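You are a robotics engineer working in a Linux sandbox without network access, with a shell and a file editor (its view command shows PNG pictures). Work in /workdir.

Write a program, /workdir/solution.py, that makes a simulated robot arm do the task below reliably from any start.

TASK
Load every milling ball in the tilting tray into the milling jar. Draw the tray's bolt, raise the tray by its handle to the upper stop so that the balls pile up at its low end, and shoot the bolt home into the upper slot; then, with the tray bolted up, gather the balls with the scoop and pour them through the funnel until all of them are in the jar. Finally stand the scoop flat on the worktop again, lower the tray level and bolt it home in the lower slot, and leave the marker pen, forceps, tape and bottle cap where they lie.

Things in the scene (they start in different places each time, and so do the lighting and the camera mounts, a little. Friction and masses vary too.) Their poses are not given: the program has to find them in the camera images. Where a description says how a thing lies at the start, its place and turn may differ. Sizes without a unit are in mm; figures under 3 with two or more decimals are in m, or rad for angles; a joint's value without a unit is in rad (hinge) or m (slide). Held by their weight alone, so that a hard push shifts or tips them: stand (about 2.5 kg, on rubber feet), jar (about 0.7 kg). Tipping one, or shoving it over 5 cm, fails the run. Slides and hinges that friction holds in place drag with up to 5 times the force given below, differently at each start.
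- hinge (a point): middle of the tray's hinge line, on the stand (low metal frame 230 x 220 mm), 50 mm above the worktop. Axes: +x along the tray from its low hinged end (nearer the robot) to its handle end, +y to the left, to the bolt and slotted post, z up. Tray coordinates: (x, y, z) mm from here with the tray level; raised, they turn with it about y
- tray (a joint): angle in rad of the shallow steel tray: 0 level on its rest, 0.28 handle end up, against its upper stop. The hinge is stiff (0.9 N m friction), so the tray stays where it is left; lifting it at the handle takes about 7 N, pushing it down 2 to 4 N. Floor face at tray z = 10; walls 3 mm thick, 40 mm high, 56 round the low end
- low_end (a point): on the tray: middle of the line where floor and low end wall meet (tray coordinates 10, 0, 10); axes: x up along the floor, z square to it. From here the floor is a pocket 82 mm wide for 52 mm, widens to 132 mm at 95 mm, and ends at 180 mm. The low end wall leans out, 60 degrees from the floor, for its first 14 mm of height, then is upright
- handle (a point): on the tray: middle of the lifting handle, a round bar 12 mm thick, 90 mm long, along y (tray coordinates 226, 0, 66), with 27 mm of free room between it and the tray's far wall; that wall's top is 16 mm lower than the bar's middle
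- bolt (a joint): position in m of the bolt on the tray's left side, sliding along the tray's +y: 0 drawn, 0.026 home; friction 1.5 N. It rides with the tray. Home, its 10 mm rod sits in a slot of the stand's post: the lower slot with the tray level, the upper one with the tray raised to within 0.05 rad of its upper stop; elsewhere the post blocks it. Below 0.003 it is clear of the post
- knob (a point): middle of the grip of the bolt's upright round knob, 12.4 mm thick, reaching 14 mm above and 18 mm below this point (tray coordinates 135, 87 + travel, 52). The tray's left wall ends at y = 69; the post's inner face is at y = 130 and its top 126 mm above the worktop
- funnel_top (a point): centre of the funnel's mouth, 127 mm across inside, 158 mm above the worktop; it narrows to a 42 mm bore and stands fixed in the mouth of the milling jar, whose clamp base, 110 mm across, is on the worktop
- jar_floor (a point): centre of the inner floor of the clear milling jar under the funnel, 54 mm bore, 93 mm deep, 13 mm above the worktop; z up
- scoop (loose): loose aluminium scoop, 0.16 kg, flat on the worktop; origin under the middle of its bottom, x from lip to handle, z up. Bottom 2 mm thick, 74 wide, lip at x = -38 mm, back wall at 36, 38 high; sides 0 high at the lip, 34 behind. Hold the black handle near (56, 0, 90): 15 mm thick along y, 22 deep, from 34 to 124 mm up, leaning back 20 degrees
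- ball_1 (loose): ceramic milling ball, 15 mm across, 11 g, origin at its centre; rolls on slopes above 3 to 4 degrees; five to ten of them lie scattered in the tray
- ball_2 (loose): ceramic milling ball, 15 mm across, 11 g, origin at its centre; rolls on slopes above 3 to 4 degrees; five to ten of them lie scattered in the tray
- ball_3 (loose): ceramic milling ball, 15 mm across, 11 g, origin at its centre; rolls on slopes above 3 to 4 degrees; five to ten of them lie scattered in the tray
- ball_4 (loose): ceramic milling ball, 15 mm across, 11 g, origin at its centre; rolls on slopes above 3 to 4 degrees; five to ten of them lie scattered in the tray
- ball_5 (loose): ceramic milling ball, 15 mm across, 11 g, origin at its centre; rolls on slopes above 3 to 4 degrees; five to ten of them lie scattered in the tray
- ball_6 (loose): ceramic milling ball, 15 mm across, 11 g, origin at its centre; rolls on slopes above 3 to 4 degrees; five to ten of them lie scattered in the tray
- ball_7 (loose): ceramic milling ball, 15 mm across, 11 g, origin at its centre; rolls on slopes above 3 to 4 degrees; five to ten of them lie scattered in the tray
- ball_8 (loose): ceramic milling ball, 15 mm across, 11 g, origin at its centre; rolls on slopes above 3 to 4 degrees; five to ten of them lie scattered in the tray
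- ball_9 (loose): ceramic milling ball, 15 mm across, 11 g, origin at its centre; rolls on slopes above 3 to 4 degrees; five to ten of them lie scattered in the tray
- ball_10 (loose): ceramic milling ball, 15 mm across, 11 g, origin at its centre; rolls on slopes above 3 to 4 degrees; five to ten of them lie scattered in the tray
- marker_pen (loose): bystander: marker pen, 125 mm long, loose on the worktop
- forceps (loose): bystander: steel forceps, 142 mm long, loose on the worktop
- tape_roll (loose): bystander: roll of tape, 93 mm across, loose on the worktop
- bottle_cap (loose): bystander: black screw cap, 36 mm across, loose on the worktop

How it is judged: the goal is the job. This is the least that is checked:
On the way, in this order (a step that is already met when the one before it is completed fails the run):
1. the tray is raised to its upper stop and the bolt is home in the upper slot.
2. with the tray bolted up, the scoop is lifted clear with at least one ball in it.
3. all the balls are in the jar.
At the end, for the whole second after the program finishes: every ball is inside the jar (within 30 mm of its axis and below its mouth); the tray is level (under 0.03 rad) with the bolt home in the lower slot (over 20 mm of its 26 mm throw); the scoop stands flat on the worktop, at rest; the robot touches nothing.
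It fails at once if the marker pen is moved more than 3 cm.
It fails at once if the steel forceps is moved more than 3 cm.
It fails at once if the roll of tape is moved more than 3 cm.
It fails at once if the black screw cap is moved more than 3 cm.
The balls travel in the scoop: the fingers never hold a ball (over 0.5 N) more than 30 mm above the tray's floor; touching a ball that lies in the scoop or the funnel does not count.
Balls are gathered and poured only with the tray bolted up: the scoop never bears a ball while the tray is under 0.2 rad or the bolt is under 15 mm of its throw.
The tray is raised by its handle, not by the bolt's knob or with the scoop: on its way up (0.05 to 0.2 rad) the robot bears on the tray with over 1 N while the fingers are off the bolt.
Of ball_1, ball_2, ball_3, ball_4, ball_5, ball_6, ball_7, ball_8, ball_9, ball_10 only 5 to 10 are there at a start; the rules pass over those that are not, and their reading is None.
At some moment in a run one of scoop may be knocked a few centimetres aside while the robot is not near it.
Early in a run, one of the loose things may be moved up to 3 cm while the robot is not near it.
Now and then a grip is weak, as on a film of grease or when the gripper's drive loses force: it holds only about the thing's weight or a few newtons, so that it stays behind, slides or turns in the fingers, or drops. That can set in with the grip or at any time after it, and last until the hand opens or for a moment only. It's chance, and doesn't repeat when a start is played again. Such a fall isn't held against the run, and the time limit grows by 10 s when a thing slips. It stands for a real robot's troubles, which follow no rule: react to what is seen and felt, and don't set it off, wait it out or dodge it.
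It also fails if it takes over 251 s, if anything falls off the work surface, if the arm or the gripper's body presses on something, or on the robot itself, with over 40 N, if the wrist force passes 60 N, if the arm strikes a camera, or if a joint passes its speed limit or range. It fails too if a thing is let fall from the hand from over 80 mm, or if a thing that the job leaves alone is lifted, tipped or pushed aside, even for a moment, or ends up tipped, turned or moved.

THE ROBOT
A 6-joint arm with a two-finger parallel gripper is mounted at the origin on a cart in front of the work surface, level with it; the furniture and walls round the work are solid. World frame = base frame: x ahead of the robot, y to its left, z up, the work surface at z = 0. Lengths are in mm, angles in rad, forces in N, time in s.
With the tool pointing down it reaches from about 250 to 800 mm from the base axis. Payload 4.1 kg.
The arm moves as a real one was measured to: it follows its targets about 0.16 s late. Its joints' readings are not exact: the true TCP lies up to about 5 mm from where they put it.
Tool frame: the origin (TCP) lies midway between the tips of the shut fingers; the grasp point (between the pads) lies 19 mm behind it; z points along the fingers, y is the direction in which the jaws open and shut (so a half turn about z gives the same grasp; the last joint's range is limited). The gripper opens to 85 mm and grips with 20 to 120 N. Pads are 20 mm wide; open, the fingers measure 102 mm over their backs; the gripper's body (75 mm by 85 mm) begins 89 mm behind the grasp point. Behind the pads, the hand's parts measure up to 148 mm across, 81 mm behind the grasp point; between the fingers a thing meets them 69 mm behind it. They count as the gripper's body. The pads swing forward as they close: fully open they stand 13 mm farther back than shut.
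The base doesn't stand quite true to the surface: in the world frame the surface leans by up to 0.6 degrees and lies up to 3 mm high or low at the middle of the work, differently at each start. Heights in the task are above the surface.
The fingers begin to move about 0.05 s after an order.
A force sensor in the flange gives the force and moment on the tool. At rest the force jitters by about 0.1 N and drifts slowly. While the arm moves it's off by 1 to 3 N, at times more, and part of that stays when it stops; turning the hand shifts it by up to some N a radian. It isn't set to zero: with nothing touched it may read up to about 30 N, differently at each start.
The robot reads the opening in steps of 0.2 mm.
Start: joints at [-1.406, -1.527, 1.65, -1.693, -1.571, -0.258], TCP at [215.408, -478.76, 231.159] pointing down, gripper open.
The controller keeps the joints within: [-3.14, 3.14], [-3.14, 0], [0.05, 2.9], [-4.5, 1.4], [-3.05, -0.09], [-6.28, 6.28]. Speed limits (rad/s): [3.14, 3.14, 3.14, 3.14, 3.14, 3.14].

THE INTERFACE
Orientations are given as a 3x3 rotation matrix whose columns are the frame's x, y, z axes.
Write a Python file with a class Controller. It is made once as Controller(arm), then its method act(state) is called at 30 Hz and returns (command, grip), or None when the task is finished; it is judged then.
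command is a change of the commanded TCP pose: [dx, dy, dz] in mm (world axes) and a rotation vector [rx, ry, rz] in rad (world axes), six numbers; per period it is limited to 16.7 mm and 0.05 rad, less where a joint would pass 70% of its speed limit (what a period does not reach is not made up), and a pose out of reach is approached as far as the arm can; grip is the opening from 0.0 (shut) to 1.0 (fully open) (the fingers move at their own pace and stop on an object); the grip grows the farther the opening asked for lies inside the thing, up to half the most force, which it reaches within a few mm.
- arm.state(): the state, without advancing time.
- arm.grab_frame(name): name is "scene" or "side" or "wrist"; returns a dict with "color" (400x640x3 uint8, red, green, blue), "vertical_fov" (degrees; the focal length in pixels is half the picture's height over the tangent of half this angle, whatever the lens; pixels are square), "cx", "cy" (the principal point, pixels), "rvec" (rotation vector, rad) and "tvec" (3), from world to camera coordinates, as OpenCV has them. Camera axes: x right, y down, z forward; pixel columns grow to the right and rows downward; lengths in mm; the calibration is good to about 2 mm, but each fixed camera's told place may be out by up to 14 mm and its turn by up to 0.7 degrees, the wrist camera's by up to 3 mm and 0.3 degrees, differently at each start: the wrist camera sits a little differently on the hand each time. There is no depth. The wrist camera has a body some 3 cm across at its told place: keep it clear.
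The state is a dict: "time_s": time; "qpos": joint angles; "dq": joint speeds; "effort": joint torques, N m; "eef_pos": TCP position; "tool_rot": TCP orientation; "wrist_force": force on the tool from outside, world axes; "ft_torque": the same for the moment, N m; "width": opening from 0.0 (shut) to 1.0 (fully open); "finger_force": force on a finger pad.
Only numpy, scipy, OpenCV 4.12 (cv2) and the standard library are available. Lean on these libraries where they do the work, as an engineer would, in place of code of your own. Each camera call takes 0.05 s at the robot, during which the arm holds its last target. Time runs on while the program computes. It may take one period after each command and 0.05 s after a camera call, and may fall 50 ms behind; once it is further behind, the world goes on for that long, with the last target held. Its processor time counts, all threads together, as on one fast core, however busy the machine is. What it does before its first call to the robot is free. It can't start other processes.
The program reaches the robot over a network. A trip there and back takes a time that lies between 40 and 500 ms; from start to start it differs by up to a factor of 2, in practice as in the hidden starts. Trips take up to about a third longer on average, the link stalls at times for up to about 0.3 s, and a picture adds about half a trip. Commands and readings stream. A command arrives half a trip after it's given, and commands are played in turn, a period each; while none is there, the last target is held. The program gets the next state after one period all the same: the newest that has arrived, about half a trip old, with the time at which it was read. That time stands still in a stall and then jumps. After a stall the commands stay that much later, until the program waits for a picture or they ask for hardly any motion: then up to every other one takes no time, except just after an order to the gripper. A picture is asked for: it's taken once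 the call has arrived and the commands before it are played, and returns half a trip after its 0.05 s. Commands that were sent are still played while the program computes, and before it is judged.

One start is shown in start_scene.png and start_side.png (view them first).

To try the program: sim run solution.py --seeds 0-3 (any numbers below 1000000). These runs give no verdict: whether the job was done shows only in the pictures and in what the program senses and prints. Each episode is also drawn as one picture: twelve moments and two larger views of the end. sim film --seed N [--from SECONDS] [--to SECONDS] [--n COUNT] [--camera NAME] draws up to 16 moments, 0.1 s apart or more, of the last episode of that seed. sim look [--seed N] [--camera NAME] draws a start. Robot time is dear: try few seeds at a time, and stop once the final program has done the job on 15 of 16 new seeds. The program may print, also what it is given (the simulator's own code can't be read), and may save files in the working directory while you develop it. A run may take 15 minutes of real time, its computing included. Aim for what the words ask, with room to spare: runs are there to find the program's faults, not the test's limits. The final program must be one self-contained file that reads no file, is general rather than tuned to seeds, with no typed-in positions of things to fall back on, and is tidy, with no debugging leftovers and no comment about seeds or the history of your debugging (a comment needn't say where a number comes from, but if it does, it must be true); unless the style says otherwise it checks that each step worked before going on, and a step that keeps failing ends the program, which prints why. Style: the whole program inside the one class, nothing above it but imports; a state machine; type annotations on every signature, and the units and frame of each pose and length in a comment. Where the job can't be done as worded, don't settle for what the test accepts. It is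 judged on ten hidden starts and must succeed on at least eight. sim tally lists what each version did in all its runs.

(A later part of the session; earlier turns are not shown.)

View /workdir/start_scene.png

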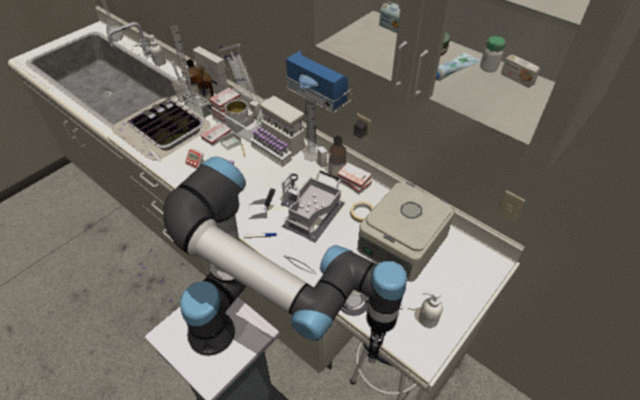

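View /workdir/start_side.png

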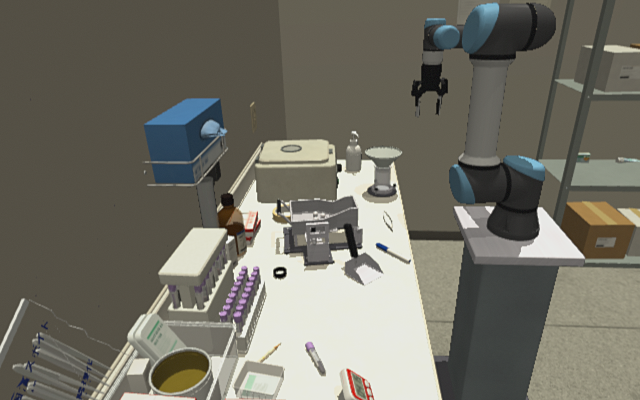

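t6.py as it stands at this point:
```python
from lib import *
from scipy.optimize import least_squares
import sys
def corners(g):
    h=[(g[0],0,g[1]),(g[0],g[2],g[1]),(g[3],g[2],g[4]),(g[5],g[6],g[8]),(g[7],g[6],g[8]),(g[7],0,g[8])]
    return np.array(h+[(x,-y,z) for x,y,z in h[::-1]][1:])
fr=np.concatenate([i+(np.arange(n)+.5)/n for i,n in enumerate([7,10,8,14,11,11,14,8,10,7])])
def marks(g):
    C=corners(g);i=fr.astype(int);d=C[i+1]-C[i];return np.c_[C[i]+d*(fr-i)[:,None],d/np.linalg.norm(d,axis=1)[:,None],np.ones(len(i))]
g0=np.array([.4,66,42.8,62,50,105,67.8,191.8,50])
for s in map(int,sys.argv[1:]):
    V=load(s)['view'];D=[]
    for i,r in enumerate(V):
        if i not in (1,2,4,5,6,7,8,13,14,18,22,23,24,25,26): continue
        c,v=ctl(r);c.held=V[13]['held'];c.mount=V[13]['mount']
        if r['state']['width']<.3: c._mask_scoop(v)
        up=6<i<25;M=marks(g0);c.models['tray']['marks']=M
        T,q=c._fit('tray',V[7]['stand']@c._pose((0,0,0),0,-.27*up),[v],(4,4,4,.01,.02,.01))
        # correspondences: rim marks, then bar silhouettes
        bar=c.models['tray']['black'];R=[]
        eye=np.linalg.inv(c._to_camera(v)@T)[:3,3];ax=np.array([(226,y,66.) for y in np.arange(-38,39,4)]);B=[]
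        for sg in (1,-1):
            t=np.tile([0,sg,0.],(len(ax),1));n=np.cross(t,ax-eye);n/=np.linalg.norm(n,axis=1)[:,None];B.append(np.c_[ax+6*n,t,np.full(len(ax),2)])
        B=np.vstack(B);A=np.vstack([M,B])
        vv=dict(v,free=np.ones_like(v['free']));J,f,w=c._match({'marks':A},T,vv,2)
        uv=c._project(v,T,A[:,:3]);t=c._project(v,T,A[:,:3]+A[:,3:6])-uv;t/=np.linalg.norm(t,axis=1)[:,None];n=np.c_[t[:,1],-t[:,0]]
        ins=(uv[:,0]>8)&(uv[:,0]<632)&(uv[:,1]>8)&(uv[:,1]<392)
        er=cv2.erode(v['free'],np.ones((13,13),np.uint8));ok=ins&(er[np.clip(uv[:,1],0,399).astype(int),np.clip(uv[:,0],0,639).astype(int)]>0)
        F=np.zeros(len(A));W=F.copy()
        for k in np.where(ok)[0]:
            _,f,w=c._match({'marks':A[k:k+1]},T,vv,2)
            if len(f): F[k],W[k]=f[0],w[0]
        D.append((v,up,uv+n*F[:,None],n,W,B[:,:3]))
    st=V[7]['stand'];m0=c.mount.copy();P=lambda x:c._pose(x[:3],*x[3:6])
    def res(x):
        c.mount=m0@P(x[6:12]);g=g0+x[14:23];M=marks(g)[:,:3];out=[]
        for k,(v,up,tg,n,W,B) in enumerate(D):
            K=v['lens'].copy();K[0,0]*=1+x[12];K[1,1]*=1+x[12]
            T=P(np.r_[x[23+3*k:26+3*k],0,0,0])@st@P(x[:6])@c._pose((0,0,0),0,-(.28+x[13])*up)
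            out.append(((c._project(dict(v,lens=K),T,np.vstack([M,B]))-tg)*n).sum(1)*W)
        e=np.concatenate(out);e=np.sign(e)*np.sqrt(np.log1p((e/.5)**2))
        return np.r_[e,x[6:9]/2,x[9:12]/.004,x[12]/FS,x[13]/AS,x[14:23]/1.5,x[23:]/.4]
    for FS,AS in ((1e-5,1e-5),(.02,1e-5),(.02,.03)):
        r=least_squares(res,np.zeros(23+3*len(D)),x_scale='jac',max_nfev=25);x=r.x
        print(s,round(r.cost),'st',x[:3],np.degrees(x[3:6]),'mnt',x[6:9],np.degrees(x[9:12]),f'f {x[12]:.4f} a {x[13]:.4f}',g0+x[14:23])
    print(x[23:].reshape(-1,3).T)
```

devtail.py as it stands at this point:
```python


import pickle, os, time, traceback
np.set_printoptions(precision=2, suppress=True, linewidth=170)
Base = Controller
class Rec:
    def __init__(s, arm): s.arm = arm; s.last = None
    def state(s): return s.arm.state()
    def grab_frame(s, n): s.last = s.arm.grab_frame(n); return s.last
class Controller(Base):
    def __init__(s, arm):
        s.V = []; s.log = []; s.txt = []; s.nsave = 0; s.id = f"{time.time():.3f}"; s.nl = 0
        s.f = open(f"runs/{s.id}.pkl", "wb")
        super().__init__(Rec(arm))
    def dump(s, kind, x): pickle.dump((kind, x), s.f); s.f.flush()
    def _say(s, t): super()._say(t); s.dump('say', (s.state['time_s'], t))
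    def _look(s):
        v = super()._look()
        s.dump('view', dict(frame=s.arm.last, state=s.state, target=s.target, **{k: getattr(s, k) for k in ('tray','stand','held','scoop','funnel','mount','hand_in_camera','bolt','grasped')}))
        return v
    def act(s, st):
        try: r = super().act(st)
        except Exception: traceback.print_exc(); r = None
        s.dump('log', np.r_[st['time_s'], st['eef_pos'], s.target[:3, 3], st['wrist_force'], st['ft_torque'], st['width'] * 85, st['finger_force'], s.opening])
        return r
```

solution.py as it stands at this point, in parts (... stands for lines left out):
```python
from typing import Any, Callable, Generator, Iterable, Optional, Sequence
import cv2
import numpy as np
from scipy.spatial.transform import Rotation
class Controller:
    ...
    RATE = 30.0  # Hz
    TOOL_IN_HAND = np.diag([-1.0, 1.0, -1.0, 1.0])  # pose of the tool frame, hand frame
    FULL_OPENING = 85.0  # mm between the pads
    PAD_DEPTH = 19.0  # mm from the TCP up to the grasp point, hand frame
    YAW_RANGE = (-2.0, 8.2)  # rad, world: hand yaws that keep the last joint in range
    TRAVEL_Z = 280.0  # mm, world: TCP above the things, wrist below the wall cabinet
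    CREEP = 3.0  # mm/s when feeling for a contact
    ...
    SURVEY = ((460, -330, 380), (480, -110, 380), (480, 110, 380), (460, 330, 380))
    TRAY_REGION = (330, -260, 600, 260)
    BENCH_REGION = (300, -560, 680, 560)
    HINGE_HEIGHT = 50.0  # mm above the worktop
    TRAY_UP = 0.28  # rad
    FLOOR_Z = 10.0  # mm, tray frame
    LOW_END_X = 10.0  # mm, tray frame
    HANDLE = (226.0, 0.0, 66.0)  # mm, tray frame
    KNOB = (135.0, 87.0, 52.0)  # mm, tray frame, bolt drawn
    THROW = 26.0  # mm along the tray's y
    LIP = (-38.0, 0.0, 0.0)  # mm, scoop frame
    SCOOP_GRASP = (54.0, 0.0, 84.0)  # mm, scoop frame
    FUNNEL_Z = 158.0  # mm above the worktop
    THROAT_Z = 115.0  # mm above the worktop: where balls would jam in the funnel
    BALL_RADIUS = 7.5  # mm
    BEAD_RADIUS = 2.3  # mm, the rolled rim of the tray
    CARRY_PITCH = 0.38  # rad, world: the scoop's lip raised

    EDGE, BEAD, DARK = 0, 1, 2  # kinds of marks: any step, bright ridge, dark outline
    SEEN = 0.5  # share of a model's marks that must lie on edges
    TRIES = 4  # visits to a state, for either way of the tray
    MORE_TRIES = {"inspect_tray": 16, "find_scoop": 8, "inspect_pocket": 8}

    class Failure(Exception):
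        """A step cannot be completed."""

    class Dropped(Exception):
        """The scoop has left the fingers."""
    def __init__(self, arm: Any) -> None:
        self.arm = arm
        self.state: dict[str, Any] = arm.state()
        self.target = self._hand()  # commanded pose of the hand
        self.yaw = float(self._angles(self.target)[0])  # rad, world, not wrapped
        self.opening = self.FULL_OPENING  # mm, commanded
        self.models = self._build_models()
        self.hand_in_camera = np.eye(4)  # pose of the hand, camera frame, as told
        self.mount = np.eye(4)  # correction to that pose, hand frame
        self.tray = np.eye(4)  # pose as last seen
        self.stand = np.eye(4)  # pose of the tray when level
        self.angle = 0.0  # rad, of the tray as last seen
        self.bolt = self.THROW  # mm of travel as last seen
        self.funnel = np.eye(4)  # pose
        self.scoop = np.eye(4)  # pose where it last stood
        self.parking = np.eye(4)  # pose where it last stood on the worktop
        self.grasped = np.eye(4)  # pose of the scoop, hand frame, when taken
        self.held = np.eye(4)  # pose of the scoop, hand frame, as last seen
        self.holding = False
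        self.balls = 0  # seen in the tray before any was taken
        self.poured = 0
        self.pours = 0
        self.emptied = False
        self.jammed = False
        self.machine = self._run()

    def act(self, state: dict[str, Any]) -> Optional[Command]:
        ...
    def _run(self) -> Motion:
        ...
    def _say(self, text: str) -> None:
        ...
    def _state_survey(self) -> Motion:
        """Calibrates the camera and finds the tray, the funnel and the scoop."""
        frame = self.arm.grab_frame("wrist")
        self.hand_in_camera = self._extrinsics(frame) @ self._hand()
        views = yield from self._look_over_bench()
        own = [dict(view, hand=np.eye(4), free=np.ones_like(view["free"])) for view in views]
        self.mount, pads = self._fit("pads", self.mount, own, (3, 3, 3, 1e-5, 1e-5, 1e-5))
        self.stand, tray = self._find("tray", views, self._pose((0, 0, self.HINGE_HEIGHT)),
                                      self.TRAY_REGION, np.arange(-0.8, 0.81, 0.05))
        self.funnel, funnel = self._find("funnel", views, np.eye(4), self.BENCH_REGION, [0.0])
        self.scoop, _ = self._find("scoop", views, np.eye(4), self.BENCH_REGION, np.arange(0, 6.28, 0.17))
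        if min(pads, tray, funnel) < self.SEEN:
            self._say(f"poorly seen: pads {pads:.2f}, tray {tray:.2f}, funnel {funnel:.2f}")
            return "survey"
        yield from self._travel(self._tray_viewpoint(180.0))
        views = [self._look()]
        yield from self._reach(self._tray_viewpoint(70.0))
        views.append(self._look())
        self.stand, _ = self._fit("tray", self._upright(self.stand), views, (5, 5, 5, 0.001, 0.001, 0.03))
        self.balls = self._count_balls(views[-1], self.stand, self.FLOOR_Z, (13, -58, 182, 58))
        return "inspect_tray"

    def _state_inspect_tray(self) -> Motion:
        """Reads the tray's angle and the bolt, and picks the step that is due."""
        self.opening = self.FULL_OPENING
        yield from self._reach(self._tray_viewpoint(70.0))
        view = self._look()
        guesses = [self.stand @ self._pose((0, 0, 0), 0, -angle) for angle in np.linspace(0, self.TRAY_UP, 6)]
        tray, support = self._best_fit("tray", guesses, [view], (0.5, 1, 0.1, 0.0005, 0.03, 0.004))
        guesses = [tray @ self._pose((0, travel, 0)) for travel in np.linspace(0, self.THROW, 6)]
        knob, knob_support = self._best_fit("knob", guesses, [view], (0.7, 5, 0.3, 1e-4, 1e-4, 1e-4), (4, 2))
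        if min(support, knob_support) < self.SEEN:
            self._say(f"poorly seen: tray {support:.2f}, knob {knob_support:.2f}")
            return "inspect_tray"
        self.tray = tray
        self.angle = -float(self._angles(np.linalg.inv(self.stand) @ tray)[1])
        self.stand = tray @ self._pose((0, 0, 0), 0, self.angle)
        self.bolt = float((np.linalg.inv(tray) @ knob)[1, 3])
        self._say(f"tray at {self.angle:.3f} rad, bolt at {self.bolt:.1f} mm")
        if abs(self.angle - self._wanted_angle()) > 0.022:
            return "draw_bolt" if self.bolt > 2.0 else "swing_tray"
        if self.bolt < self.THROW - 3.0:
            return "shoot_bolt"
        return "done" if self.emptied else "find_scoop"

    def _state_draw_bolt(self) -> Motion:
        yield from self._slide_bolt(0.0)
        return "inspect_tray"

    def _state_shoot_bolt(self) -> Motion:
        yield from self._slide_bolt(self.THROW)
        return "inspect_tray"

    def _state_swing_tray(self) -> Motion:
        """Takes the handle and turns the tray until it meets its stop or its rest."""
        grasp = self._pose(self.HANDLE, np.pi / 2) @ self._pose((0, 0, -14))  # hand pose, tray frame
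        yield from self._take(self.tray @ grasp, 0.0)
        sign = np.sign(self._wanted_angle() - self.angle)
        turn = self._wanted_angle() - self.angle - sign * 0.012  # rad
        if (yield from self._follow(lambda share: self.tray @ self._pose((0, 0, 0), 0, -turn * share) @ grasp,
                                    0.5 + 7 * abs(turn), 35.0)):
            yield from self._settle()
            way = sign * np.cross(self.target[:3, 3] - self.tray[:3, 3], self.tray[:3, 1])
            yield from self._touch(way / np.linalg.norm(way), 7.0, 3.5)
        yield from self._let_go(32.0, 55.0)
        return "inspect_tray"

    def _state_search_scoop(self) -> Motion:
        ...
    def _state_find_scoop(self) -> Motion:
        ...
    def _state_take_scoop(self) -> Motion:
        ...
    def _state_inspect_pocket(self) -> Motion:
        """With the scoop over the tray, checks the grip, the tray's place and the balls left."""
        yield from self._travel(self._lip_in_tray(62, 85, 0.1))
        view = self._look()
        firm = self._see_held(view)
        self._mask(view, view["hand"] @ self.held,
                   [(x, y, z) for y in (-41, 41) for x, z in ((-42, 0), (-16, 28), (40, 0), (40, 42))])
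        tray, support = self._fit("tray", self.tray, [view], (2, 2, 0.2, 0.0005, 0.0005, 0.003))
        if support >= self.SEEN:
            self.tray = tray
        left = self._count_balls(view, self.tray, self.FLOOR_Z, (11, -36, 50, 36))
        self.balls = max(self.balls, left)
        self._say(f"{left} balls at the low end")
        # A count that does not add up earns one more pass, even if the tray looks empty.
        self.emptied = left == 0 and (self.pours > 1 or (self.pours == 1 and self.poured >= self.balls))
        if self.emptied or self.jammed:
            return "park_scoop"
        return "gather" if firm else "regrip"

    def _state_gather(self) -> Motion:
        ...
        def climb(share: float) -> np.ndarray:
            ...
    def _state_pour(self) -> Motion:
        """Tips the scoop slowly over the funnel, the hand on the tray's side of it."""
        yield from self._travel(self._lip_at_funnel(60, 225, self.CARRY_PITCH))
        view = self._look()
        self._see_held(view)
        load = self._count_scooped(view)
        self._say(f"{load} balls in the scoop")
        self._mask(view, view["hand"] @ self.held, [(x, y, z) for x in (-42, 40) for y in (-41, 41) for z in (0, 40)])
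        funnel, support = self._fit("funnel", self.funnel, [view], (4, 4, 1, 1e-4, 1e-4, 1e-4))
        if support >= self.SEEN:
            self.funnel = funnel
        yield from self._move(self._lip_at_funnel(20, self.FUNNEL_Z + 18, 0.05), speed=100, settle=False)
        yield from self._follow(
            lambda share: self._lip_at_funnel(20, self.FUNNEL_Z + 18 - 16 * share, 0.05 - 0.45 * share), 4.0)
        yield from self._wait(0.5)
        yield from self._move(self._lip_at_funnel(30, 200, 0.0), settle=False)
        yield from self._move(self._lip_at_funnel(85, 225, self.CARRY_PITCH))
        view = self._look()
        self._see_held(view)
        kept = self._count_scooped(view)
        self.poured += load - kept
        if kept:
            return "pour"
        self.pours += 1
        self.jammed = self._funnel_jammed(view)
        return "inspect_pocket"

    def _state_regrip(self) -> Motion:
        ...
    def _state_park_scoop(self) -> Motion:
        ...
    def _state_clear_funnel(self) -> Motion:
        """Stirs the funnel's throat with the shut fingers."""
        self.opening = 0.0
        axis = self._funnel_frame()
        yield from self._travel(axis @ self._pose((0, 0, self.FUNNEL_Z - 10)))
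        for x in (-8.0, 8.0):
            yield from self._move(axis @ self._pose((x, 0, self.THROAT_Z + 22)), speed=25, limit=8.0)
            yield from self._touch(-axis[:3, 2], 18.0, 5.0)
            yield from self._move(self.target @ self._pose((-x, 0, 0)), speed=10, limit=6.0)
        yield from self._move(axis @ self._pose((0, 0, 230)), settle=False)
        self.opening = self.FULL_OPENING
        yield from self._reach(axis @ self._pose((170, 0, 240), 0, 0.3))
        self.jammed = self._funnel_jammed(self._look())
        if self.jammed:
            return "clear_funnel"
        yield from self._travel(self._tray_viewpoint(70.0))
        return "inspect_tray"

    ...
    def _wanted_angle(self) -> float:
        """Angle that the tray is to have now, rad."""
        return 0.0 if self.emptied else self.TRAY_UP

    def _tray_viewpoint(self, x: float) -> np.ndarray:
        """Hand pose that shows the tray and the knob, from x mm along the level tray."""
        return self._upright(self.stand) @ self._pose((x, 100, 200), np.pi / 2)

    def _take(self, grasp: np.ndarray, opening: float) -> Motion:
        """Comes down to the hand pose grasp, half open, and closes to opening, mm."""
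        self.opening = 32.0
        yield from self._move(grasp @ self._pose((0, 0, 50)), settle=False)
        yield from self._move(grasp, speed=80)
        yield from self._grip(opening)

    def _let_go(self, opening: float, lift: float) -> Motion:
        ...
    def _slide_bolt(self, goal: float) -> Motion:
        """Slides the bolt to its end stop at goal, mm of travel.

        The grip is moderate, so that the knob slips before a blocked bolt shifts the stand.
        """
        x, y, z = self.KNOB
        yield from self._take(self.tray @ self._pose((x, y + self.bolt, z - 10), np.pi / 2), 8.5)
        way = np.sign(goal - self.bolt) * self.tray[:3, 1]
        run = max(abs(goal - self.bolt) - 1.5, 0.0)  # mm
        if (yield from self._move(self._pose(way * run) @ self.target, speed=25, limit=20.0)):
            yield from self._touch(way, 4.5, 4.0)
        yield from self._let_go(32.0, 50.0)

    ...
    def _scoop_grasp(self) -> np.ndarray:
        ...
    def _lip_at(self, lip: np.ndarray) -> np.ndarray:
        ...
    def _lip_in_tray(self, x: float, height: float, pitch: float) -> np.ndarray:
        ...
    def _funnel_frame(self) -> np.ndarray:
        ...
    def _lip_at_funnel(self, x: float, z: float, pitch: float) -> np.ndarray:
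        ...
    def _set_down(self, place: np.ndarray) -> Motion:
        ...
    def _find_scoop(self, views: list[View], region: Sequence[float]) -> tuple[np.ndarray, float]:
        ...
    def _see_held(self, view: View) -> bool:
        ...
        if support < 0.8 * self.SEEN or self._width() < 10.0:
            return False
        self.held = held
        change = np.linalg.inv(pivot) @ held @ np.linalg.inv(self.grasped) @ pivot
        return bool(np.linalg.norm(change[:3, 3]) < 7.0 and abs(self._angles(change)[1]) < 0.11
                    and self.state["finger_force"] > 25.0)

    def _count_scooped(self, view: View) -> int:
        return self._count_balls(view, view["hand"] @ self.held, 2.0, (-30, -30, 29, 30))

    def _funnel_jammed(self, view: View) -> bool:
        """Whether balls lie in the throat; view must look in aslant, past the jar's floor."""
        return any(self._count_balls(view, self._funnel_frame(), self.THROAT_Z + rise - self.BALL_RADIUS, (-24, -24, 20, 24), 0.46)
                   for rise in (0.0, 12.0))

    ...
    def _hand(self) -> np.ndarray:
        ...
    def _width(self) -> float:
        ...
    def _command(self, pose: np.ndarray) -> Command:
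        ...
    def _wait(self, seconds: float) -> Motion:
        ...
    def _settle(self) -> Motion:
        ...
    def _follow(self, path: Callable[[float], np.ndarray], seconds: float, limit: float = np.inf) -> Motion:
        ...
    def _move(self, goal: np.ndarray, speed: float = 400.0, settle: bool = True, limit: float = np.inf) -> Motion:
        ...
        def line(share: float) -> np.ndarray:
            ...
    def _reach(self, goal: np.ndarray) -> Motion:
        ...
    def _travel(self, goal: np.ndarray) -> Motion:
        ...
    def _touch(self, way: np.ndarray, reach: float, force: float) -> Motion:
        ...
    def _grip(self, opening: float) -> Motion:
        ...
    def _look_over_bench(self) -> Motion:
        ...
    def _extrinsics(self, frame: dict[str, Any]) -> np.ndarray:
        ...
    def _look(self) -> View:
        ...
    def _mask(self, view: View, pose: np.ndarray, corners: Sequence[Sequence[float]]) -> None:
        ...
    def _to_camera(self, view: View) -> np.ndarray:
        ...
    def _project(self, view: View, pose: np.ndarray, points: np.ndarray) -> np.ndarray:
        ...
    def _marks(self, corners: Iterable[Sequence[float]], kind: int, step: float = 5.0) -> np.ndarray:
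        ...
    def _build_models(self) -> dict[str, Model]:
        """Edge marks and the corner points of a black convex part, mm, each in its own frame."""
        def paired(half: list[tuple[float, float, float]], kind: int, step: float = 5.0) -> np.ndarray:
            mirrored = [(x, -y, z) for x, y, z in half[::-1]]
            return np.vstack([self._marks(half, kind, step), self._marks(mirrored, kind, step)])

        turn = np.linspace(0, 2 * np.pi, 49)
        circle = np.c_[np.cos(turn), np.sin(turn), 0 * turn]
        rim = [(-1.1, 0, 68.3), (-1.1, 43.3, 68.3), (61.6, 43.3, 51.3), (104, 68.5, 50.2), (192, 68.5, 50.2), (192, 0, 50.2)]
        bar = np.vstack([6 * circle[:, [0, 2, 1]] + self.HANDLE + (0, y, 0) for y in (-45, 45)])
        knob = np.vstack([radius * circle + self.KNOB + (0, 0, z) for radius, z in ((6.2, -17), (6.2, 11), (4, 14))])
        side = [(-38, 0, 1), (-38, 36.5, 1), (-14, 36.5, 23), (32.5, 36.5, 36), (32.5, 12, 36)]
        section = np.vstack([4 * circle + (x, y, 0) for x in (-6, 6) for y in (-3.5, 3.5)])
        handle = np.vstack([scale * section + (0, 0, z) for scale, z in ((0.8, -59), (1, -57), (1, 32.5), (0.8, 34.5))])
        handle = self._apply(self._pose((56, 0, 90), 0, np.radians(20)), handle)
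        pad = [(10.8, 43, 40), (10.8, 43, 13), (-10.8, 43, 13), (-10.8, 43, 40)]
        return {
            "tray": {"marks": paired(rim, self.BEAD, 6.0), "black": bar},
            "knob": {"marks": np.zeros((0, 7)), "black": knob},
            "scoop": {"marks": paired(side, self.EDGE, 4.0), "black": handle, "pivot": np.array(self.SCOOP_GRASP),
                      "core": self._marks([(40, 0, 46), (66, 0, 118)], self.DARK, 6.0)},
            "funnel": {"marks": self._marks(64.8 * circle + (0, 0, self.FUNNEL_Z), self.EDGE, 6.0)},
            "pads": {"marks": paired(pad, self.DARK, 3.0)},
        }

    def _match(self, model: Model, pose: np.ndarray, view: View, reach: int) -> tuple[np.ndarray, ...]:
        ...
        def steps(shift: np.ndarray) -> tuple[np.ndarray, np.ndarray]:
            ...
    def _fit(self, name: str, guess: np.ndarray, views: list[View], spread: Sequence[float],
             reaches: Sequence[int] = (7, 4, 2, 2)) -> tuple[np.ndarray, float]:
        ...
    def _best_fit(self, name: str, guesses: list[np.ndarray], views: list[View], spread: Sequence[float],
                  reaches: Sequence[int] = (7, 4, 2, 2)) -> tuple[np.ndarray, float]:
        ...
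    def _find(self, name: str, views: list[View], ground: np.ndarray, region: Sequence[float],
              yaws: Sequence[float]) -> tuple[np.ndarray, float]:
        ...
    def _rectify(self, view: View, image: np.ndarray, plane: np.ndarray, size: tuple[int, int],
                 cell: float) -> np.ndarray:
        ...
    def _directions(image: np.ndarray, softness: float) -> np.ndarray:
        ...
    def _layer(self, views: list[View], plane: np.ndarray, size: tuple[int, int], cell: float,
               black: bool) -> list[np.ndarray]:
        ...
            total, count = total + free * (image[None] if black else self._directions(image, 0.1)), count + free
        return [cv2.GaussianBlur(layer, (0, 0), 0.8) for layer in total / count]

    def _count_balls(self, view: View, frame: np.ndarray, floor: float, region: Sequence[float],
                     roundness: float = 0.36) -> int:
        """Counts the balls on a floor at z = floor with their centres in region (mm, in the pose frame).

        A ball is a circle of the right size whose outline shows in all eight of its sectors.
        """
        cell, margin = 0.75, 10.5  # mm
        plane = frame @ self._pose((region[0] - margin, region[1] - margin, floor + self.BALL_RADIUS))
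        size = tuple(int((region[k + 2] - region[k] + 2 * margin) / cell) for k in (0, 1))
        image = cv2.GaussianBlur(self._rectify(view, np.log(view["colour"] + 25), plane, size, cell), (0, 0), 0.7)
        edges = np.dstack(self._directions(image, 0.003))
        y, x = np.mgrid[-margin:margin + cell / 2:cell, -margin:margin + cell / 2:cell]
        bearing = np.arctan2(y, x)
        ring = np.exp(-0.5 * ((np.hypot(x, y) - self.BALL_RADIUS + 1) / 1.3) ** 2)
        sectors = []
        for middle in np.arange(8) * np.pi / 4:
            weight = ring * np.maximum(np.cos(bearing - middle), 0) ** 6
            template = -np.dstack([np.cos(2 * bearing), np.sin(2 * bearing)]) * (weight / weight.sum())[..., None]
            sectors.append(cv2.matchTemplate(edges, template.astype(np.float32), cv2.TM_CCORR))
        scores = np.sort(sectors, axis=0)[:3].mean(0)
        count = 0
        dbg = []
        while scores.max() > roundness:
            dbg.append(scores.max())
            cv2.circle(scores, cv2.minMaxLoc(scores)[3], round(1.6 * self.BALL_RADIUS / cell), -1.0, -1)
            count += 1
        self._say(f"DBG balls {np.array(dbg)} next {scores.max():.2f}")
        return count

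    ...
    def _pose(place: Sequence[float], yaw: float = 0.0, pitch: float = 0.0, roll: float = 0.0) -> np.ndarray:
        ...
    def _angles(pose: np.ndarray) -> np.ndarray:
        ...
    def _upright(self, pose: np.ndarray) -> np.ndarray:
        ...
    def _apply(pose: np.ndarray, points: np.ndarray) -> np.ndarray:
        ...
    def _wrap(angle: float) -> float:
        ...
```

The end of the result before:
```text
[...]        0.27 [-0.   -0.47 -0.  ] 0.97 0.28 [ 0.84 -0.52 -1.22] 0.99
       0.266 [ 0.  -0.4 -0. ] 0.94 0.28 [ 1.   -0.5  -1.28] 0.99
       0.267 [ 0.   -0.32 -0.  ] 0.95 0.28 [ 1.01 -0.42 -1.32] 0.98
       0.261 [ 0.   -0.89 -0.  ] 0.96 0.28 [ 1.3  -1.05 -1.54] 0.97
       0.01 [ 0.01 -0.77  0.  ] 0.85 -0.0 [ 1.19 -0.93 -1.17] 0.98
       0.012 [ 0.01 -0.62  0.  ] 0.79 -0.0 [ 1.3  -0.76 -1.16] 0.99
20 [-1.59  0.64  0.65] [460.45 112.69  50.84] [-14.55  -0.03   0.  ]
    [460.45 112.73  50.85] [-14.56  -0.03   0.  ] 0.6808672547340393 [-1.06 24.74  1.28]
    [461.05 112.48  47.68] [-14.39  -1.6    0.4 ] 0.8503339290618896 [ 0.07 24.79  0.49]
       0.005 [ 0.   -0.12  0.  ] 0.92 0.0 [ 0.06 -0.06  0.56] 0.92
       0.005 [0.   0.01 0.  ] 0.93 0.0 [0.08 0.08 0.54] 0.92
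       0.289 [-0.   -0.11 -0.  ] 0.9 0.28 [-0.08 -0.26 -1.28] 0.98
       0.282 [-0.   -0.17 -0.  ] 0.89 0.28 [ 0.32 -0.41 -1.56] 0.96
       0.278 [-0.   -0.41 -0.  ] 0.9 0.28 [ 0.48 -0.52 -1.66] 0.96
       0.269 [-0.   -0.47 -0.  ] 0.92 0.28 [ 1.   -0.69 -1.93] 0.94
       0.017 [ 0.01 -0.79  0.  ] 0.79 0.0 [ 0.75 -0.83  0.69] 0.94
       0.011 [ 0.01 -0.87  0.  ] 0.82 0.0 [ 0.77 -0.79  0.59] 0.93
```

```bash
cd /workdir; python3 - <<'E'
s=open('t6.py').read()
s=s.replace("V=load(s)['view'];D=[]","N=named(load(s));V=[r for n,r in N];D=[];P0=[k for k,(n,r) in enumerate(N) if n in('inspect_pocket','gather')][:2];print([n for n,r in N][:18])")
s=s.replace("(1,2,4,5,6,7,8,13,14,18,22,23,24,25,26)","[1,2,4,5,6,7,8,9]+P0").replace("c.held=V[13]['held'];c.mount=V[13]['mount']","c.mount=V[7]['mount']")
s=s.replace("c._mask_scoop(v)","c._mask(v,v['hand']@c.held,[(x, y, z) for y in (-41, 41) for x, z in ((-42, 0), (-16, 28), (40, 0), (40, 42))])").replace("up=6<i<25","up=7<i")
s=s.replace("g0=np.array([.4,66,42.8,62,50,105,67.8,191.8,50])","g0=np.array([-.5,67,43.2,62,50.5,104.5,68.3,192,50])").replace("((1e-5,1e-5),(.02,1e-5),(.02,.03))","((1e-5,1e-5),)").replace("x[6:9]/2","x[6:9]/.7").replace("    print(x[23:].reshape(-1,3).T)\n","").replace(";print([n for n,r in N][:18])","")
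open('t6.py','w').write(s)
E
python3 t6.py 8 10 11 20
```

```text
8 310 st [ 1.36 -1.66 -0.66] [ 0.16  0.45 -0.43] mnt [ 0.05  1.06 -0.08] [-0.26 -0.33 -0.15] f 0.0000 a -0.0000 [ -2.31  68.47  43.59  60.06  50.27 102.49  69.08 192.06  47.19]
10 255 st [-0.32 -0.93  0.17] [-0.13  0.41  0.09] mnt [ 0.56  0.65 -0.42] [ 0.07 -0.14 -0.33] f -0.0000 a -0.0000 [ -1.85  67.65  43.47  60.87  50.14 103.54  68.66 192.11  49.33]
11 193 st [ 1.31 -1.66 -0.45] [ 0.05 -0.07 -0.4 ] mnt [ 0.61  0.7  -0.7 ] [-0.07 -0.17  0.04] f -0.0000 a -0.0000 [ -1.27  67.79  43.49  60.96  49.92 105.09  69.04 192.07  49.29]
20 160 st [-0.34 -1.72  0.17] [-0.18 -0.37 -0.11] mnt [ 0.79  0.57 -0.11] [ 0.   -0.33 -0.26] f -0.0000 a -0.0000 [ -1.34  66.85  43.13  61.49  50.94 103.45  67.87 191.95  49.55]
```

```bash
cd /workdir; python3 - <<'E'
s=open('solution.py').read()
def rep(a,b):
    global s
    assert s.count(a)==1,(s.count(a),a)
    s=s.replace(a,b)
rep("rim = [(-1.1, 0, 68.3), (-1.1, 43.3, 68.3), (61.6, 43.3, 51.3), (104, 68.5, 50.2), (192, 68.5, 50.2), (192, 0, 50.2)]",
    "rim = [(-1.3, 0, 67.5), (-1.3, 43.4, 67.5), (61.2, 43.4, 50.4), (104, 68.5, 49.6),\n               (192, 68.5, 49.6), (192, 0, 49.6)]")
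a=s.index("        yield from self._travel(self._tray_viewpoint(180.0))");b=s.index("    def _state_draw_bolt")
s=s[:a]+'''        self.stand = self._upright(self.stand)
        yield from self._travel(self._tray_viewpoint(180.0))
        views = yield from self._look_at_tray()
        self.stand, _ = self._fit("tray", self.stand, views, (5, 5, 5, 0.001, 0.001, 0.03))
        return "inspect_tray"

    def _state_measure_angle(self) -> Motion:
        """Reads the tray's angle from two sides; close to the end that it was taken to, it is there."""
        views = yield from self._look_at_tray()
        guesses = [self.stand @ self._pose((0, 0, 0), 0, -angle) for angle in np.linspace(0, self.TRAY_UP, 8)]
        tray, support = self._best_fit("tray", guesses, views, (1, 1, 0.05, 0.0005, 0.03, 0.004))
        if support < self.SEEN:
            return "measure_angle"
        self.angle = -float(self._angles(np.linalg.inv(self.stand) @ tray)[1])
        self.stand = tray @ self._pose((0, 0, 0), 0, self.angle)
        self._say(f"tray at {self.angle:.3f} rad")
        if abs(self.angle - self._wanted_angle()) < (0.035 if self.stop_felt else 0.015):
            self.angle = self._wanted_angle()
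        return "inspect_tray"

    def _state_inspect_tray(self) -> Motion:
        """Follows any shift of the stand, reads the bolt, and picks the step that is due."""
        self.opening = self.FULL_OPENING
        yield from self._reach(self._tray_viewpoint(50.0))
        views = [self._look()]
        tray, support = self._fit("tray", self.stand @ self._pose((0, 0, 0), 0, -self.angle), views,
                                  (2, 2, 0.05, 1e-4, 1e-4, 0.004))
        guesses = [tray @ self._pose((0, travel, 0)) for travel in np.linspace(0, self.THROW, 6)]
        knob, knob_support = self._best_fit("knob", guesses, views, (0.7, 5, 1, 1e-4, 1e-4, 1e-4), (4, 2))
        if min(support, knob_support) < self.SEEN:
            self._say(f"poorly seen: tray {support:.2f}, knob {knob_support:.2f}")
            return "measure_angle"
        self.tray = tray
        self.stand = tray @ self._pose((0, 0, 0), 0, self.angle)
        self.bolt = float((np.linalg.inv(tray) @ knob)[1, 3])
        self._say(f"bolt at {self.bolt:.1f} mm")
        self._say(f"DBG {(np.linalg.inv(tray) @ knob)[:3, 3]} {self.stand[:3, 3]} {support:.2f} {knob_support:.2f}")
        if self.angle != self._wanted_angle():
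            return "draw_bolt" if self.bolt > 2.8 else "swing_tray"
        if self.bolt < self.THROW - 2.8:
            return "shoot_bolt"
        return "done" if self.emptied else "find_scoop"

'''+s[b:]
rep('''        yield from self._slide_bolt(self.THROW)
        return "inspect_tray"
''','''        if (yield from self._slide_bolt(self.THROW)):
            return "inspect_tray"
        self.stop_felt = False
        return "measure_angle"
''')
rep('''        """Slides the bolt to its end stop at goal, mm of travel.
''','''        """Slides the bolt to its end stop at goal, mm of travel; tells whether the stop was felt.
''')
rep('''        if (yield from self._move(self._pose(way * run) @ self.target, speed=25, limit=20.0)):
            yield from self._touch(way, 4.5, 4.0)
        yield from self._let_go(32.0, 50.0)
''','''        felt = False
        if (yield from self._move(self._pose(way * run) @ self.target, speed=25, limit=20.0)):
            felt = (yield from self._touch(way, 5.0, 3.5)) is not None
        yield from self._let_go(32.0, 50.0)
        return felt
''')
rep('''        if (yield from self._follow(lambda share: self.tray''','''        self.stop_felt = False
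        if (yield from self._follow(lambda share: self.tray''')
rep('''            yield from self._touch(way / np.linalg.norm(way), 7.0, 3.5)
        yield from self._let_go(32.0, 55.0)
        return "inspect_tray"
''','''            self.stop_felt = (yield from self._touch(way / np.linalg.norm(way), 8.0, 3.0)) is not None
        self._say(f"DBG felt {self.stop_felt}")
        yield from self._let_go(32.0, 55.0)
        return "measure_angle"
''')
rep('''    def _take(self''','''    def _look_at_tray(self) -> Motion:
        """Takes pictures from over both ends of the tray; returns the views."""
        self.opening = self.FULL_OPENING
        views = []
        for x in (180.0, 50.0):
            yield from self._reach(self._tray_viewpoint(x))
            views.append(self._look())
        return views

    def _take(self''')
s=s.replace("self._tray_viewpoint(70.0)","self._tray_viewpoint(50.0)")
rep("        self.bolt = self.THROW  #","        self.stop_felt = False  # whether the last swing of the tray ended against something\n        self.bolt = self.THROW  #")
rep('{"inspect_tray": 16, ','{"inspect_tray": 16, "measure_angle": 8, ')
rep("left = self._count_balls(view, self.tray, self.FLOOR_Z, (11, -36, 50, 36))","left = self._count_balls(view, self.tray, self.FLOOR_Z, (11, -36, 50, 36), 0.47)")
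rep("load = self._count_scooped(view)","load = self._count_scooped(view, 0.34)")
rep("kept = self._count_scooped(view)","kept = self._count_scooped(view, 0.5)")
rep('''    def _count_scooped(self, view: View) -> int:
        return self._count_balls(view, view["hand"] @ self.held, 2.0, (-30, -30, 29, 30))''','''    def _count_scooped(self, view: View, least: float) -> int:
        return self._count_balls(view, view["hand"] @ self.held, 2.0, (-30, -31, 30, 31), least)''')
rep('''        return any(self._count_balls(view, self._funnel_frame(), self.THROAT_Z + rise - self.BALL_RADIUS, (-24, -24, 20, 24), 0.46)
                   for rise in (0.0, 12.0))''','''        return any(self._count_balls(view, self._funnel_frame(), floor, (-24, -24, 20, 24), 0.46, on_metal=False)
                   for floor in (self.THROAT_Z, self.THROAT_Z + 12))''')
rep("THROAT_Z = 115.0  # mm above the worktop: where balls would jam in the funnel","THROAT_Z = 108.0  # mm above the worktop: where the funnel's cone meets its bore")
rep("self.THROAT_Z + 22","self.THROAT_Z + 29")
rep("roundness: float = 0.36) -> int:","least: float, on_metal: bool = True) -> int:")
rep("        A ball is a circle of the right size whose outline shows in all eight of its sectors.\n","""        A ball is a circle of the right size whose outline shows in all eight of its sectors.
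        On metal it is also warmer in colour than what is round it, which a round shadow is not.
        Its score must pass least.
""")
a=s.index("        bearing = np.arctan2(y, x)");b=s.index("        count = 0\n")
s=s[:a]+'''        warmth = cv2.GaussianBlur(image[..., 0] - image[..., 2], (0, 0), 1.0)
        bearing, beyond = np.arctan2(y, x), np.hypot(x, y) - self.BALL_RADIUS
        tangents = -np.dstack([np.cos(2 * bearing), np.sin(2 * bearing)])
        zones = np.array([np.exp(-0.5 * ((beyond + 1) / 1.3) ** 2), abs(beyond + 3.3) < 2.1, abs(beyond - 1.9) < 1.1])
        outlines, tints = [], []
        for middle in np.arange(8) * np.pi / 4:
            weights = zones * np.maximum(np.cos(bearing - middle), 0) ** 6
            ring, inside, outside = weights / weights.sum((1, 2), keepdims=True)
            outlines.append(cv2.matchTemplate(edges, (tangents * ring[..., None]).astype(np.float32), cv2.TM_CCORR))
            tints.append(cv2.matchTemplate(warmth, (inside - outside).astype(np.float32), cv2.TM_CCORR))
        scores = np.sort(outlines, axis=0)[:3].mean(0)
        if on_metal:
            scores += np.clip(6 * np.median(tints, axis=0), -0.3, 0.3)
'''+s[b:]
rep("scores.max() > roundness","scores.max() > least")
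open('solution.py','w').write(s)
E
sed -i 's|s.id = f"{time.time():.3f}"|s.id = "sSEED"|' devtail.py
cat > go.sh <<'E'
#!/bin/bash
mkdir -p runs logs devs
for s in "$@"; do (cat solution.py; sed "s/SEED/$s/" devtail.py; [ -f inject_$s.py ] && cat inject_$s.py) > devs/dev$s.py; done
printf "%s\n" "$@" | xargs -P 4 -I{} sh -c 'sim run devs/dev{}.py --seeds {} > logs/{}.txt 2>&1'
E
cat > sum.sh <<'E'
for s in "$@"; do head -2 logs/$s.txt | cut -c1-170; grep -v "DBG" logs/$s.txt | grep " s  " | grep -v inspect_tray | sed 's/^ *//; s/ s  /:/' | tr '\n' '|'; echo; grep -E "DBG (floor|resync|felt)|Trace|Error" logs/$s.txt | sed 's/.*DBG//' | tr '\n' '|'; echo; tail -2 logs/$s.txt | head -1; done
E
time ./go.sh 8 1 2 3; bash sum.sh 8 1 2 3
```

```text
seed 8: ran (133.11 s, 1.78 s of it while the program computed)
  peaks (forces smoothed over 0.04 s; joint_speed as a share of its limit): {'wrist_N': 16.54, 'joint_speed': 0.52}
0.0:survey|17.4:bolt at 23.0 mm|17.4:draw_bolt|26.3:bolt at 0.6 mm|26.3:swing_tray|35.5:measure_angle|38.3:tray at 0.283 rad|38.9:bolt at 0.9 mm|38.9:shoot_bolt|48.3:bolt at 26.9 mm|48.3:find_scoop|54.9:take_scoop|58.6:inspect_pocket|62.1:7 balls at the low end|62.1:gather|74.0:pour|77.8:7 balls in the scoop|85.5:inspect_pocket|89.0:0 balls at the low end|89.0:park_scoop|101.6:bolt at 26.9 mm|101.6:draw_bolt|110.4:bolt at 0.6 mm|110.4:swing_tray|118.6:measure_angle|121.5:tray at 0.004 rad|122.2:bolt at 0.7 mm|122.2:shoot_bolt|131.5:bolt at 27.1 mm|131.5:done: counted 7 balls in the tray and 7 poured|
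 felt True| floor 3.8 wall 9.8| felt True|
seed 8 drawn, picture: /workdir/pics/film_25_8.png
seed 1: ran (144.07 s, 1.72 s of it while the program computed)
  peaks (forces smoothed over 0.04 s; joint_speed as a share of its limit): {'wrist_N': 19.95, 'joint_speed': 0.62}
0.0:survey|17.4:bolt at 24.2 mm|17.4:draw_bolt|26.2:bolt at 0.8 mm|26.2:swing_tray|35.9:measure_angle|38.8:tray at 0.286 rad|39.4:bolt at 0.8 mm|39.4:shoot_bolt|48.5:bolt at 27.1 mm|48.5:find_scoop|54.1:the scoop has moved|54.1:find_scoop|59.7:take_scoop|63.5:inspect_pocket|68.8:5 balls at the low end|68.8:gather|81.0:pour|84.8:5 balls in the scoop|92.4:inspect_pocket|96.0:0 balls at the low end|96.0:park_scoop|112.2:bolt at 26.9 mm|112.2:draw_bolt|121.0:bolt at 0.4 mm|121.0:swing_tray|129.2:measure_angle|132.1:tray at 0.007 rad|132.9:bolt at 0.9 mm|132.9:shoot_bolt|142.4:bolt at 27.1 mm|142.4:done: counted 5 balls in the tray and 5 poured|
 felt True| floor 4.9 wall 9.1| felt True|
seed 1 drawn, picture: /workdir/pics/film_23_1.png
seed 2: ran (142.03 s, 1.69 s of it while the program computed)
  peaks (forces smoothed over 0.04 s; joint_speed as a share of its limit): {'wrist_N': 18.05, 'joint_speed': 0.51}
0.0:survey|18.0:bolt at 23.1 mm|18.0:draw_bolt|26.9:bolt at 0.7 mm|26.9:swing_tray|36.6:measure_angle|39.6:tray at 0.290 rad|40.4:bolt at 0.7 mm|40.4:shoot_bolt|49.5:bolt at 26.7 mm|49.5:find_scoop|54.0:the scoop has moved|54.0:find_scoop|59.5:take_scoop|63.5:inspect_pocket|67.4:6 balls at the low end|67.4:gather|80.3:pour|83.8:6 balls in the scoop|91.6:inspect_pocket|95.1:0 balls at the low end|95.1:park_scoop|109.2:bolt at 26.7 mm|109.2:draw_bolt|118.1:bolt at 0.4 mm|118.1:swing_tray|126.7:measure_angle|129.9:tray at 0.007 rad|130.7:bolt at 1.1 mm|130.7:shoot_bolt|140.3:bolt at 27.0 mm|140.3:done: counted 6 balls in the tray and 6 poured|
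 felt True| floor 3.0 wall 9.9| felt True|
seed 2 drawn, picture: /workdir/pics/film_26_2.png
seed 3: ran (136.63 s, 1.88 s of it while the program computed)
  peaks (forces smoothed over 0.04 s; joint_speed as a share of its limit): {'wrist_N': 19.58, 'joint_speed': 0.5}
0.0:survey|17.0:bolt at 25.6 mm|17.0:draw_bolt|25.6:bolt at 0.3 mm|25.6:swing_tray|35.5:measure_angle|38.2:tray at 0.281 rad|38.8:bolt at 0.1 mm|38.8:shoot_bolt|47.2:bolt at 25.4 mm|47.2:find_scoop|51.8:the scoop has moved|51.8:find_scoop|57.2:take_scoop|60.7:inspect_pocket|63.9:7 balls at the low end|63.9:gather|77.5:pour|81.8:8 balls in the scoop|89.4:inspect_pocket|93.6:0 balls at the low end|93.6:park_scoop|106.4:bolt at 25.4 mm|106.4:draw_bolt|115.1:bolt at -0.3 mm|115.1:swing_tray|122.8:measure_angle|125.6:tray at 0.007 rad|126.2:bolt at 0.5 mm|126.2:shoot_bolt|135.1:bolt at 26.6 mm|135.1:done: counted 7 balls in the tray and 8 poured|
 felt True| floor -0.7 wall 8.4| felt True|
seed 3 drawn, picture: /workdir/pics/film_24_3.png

real	3m48.737s
user	0m0.136s
sys	0m0.036s
```

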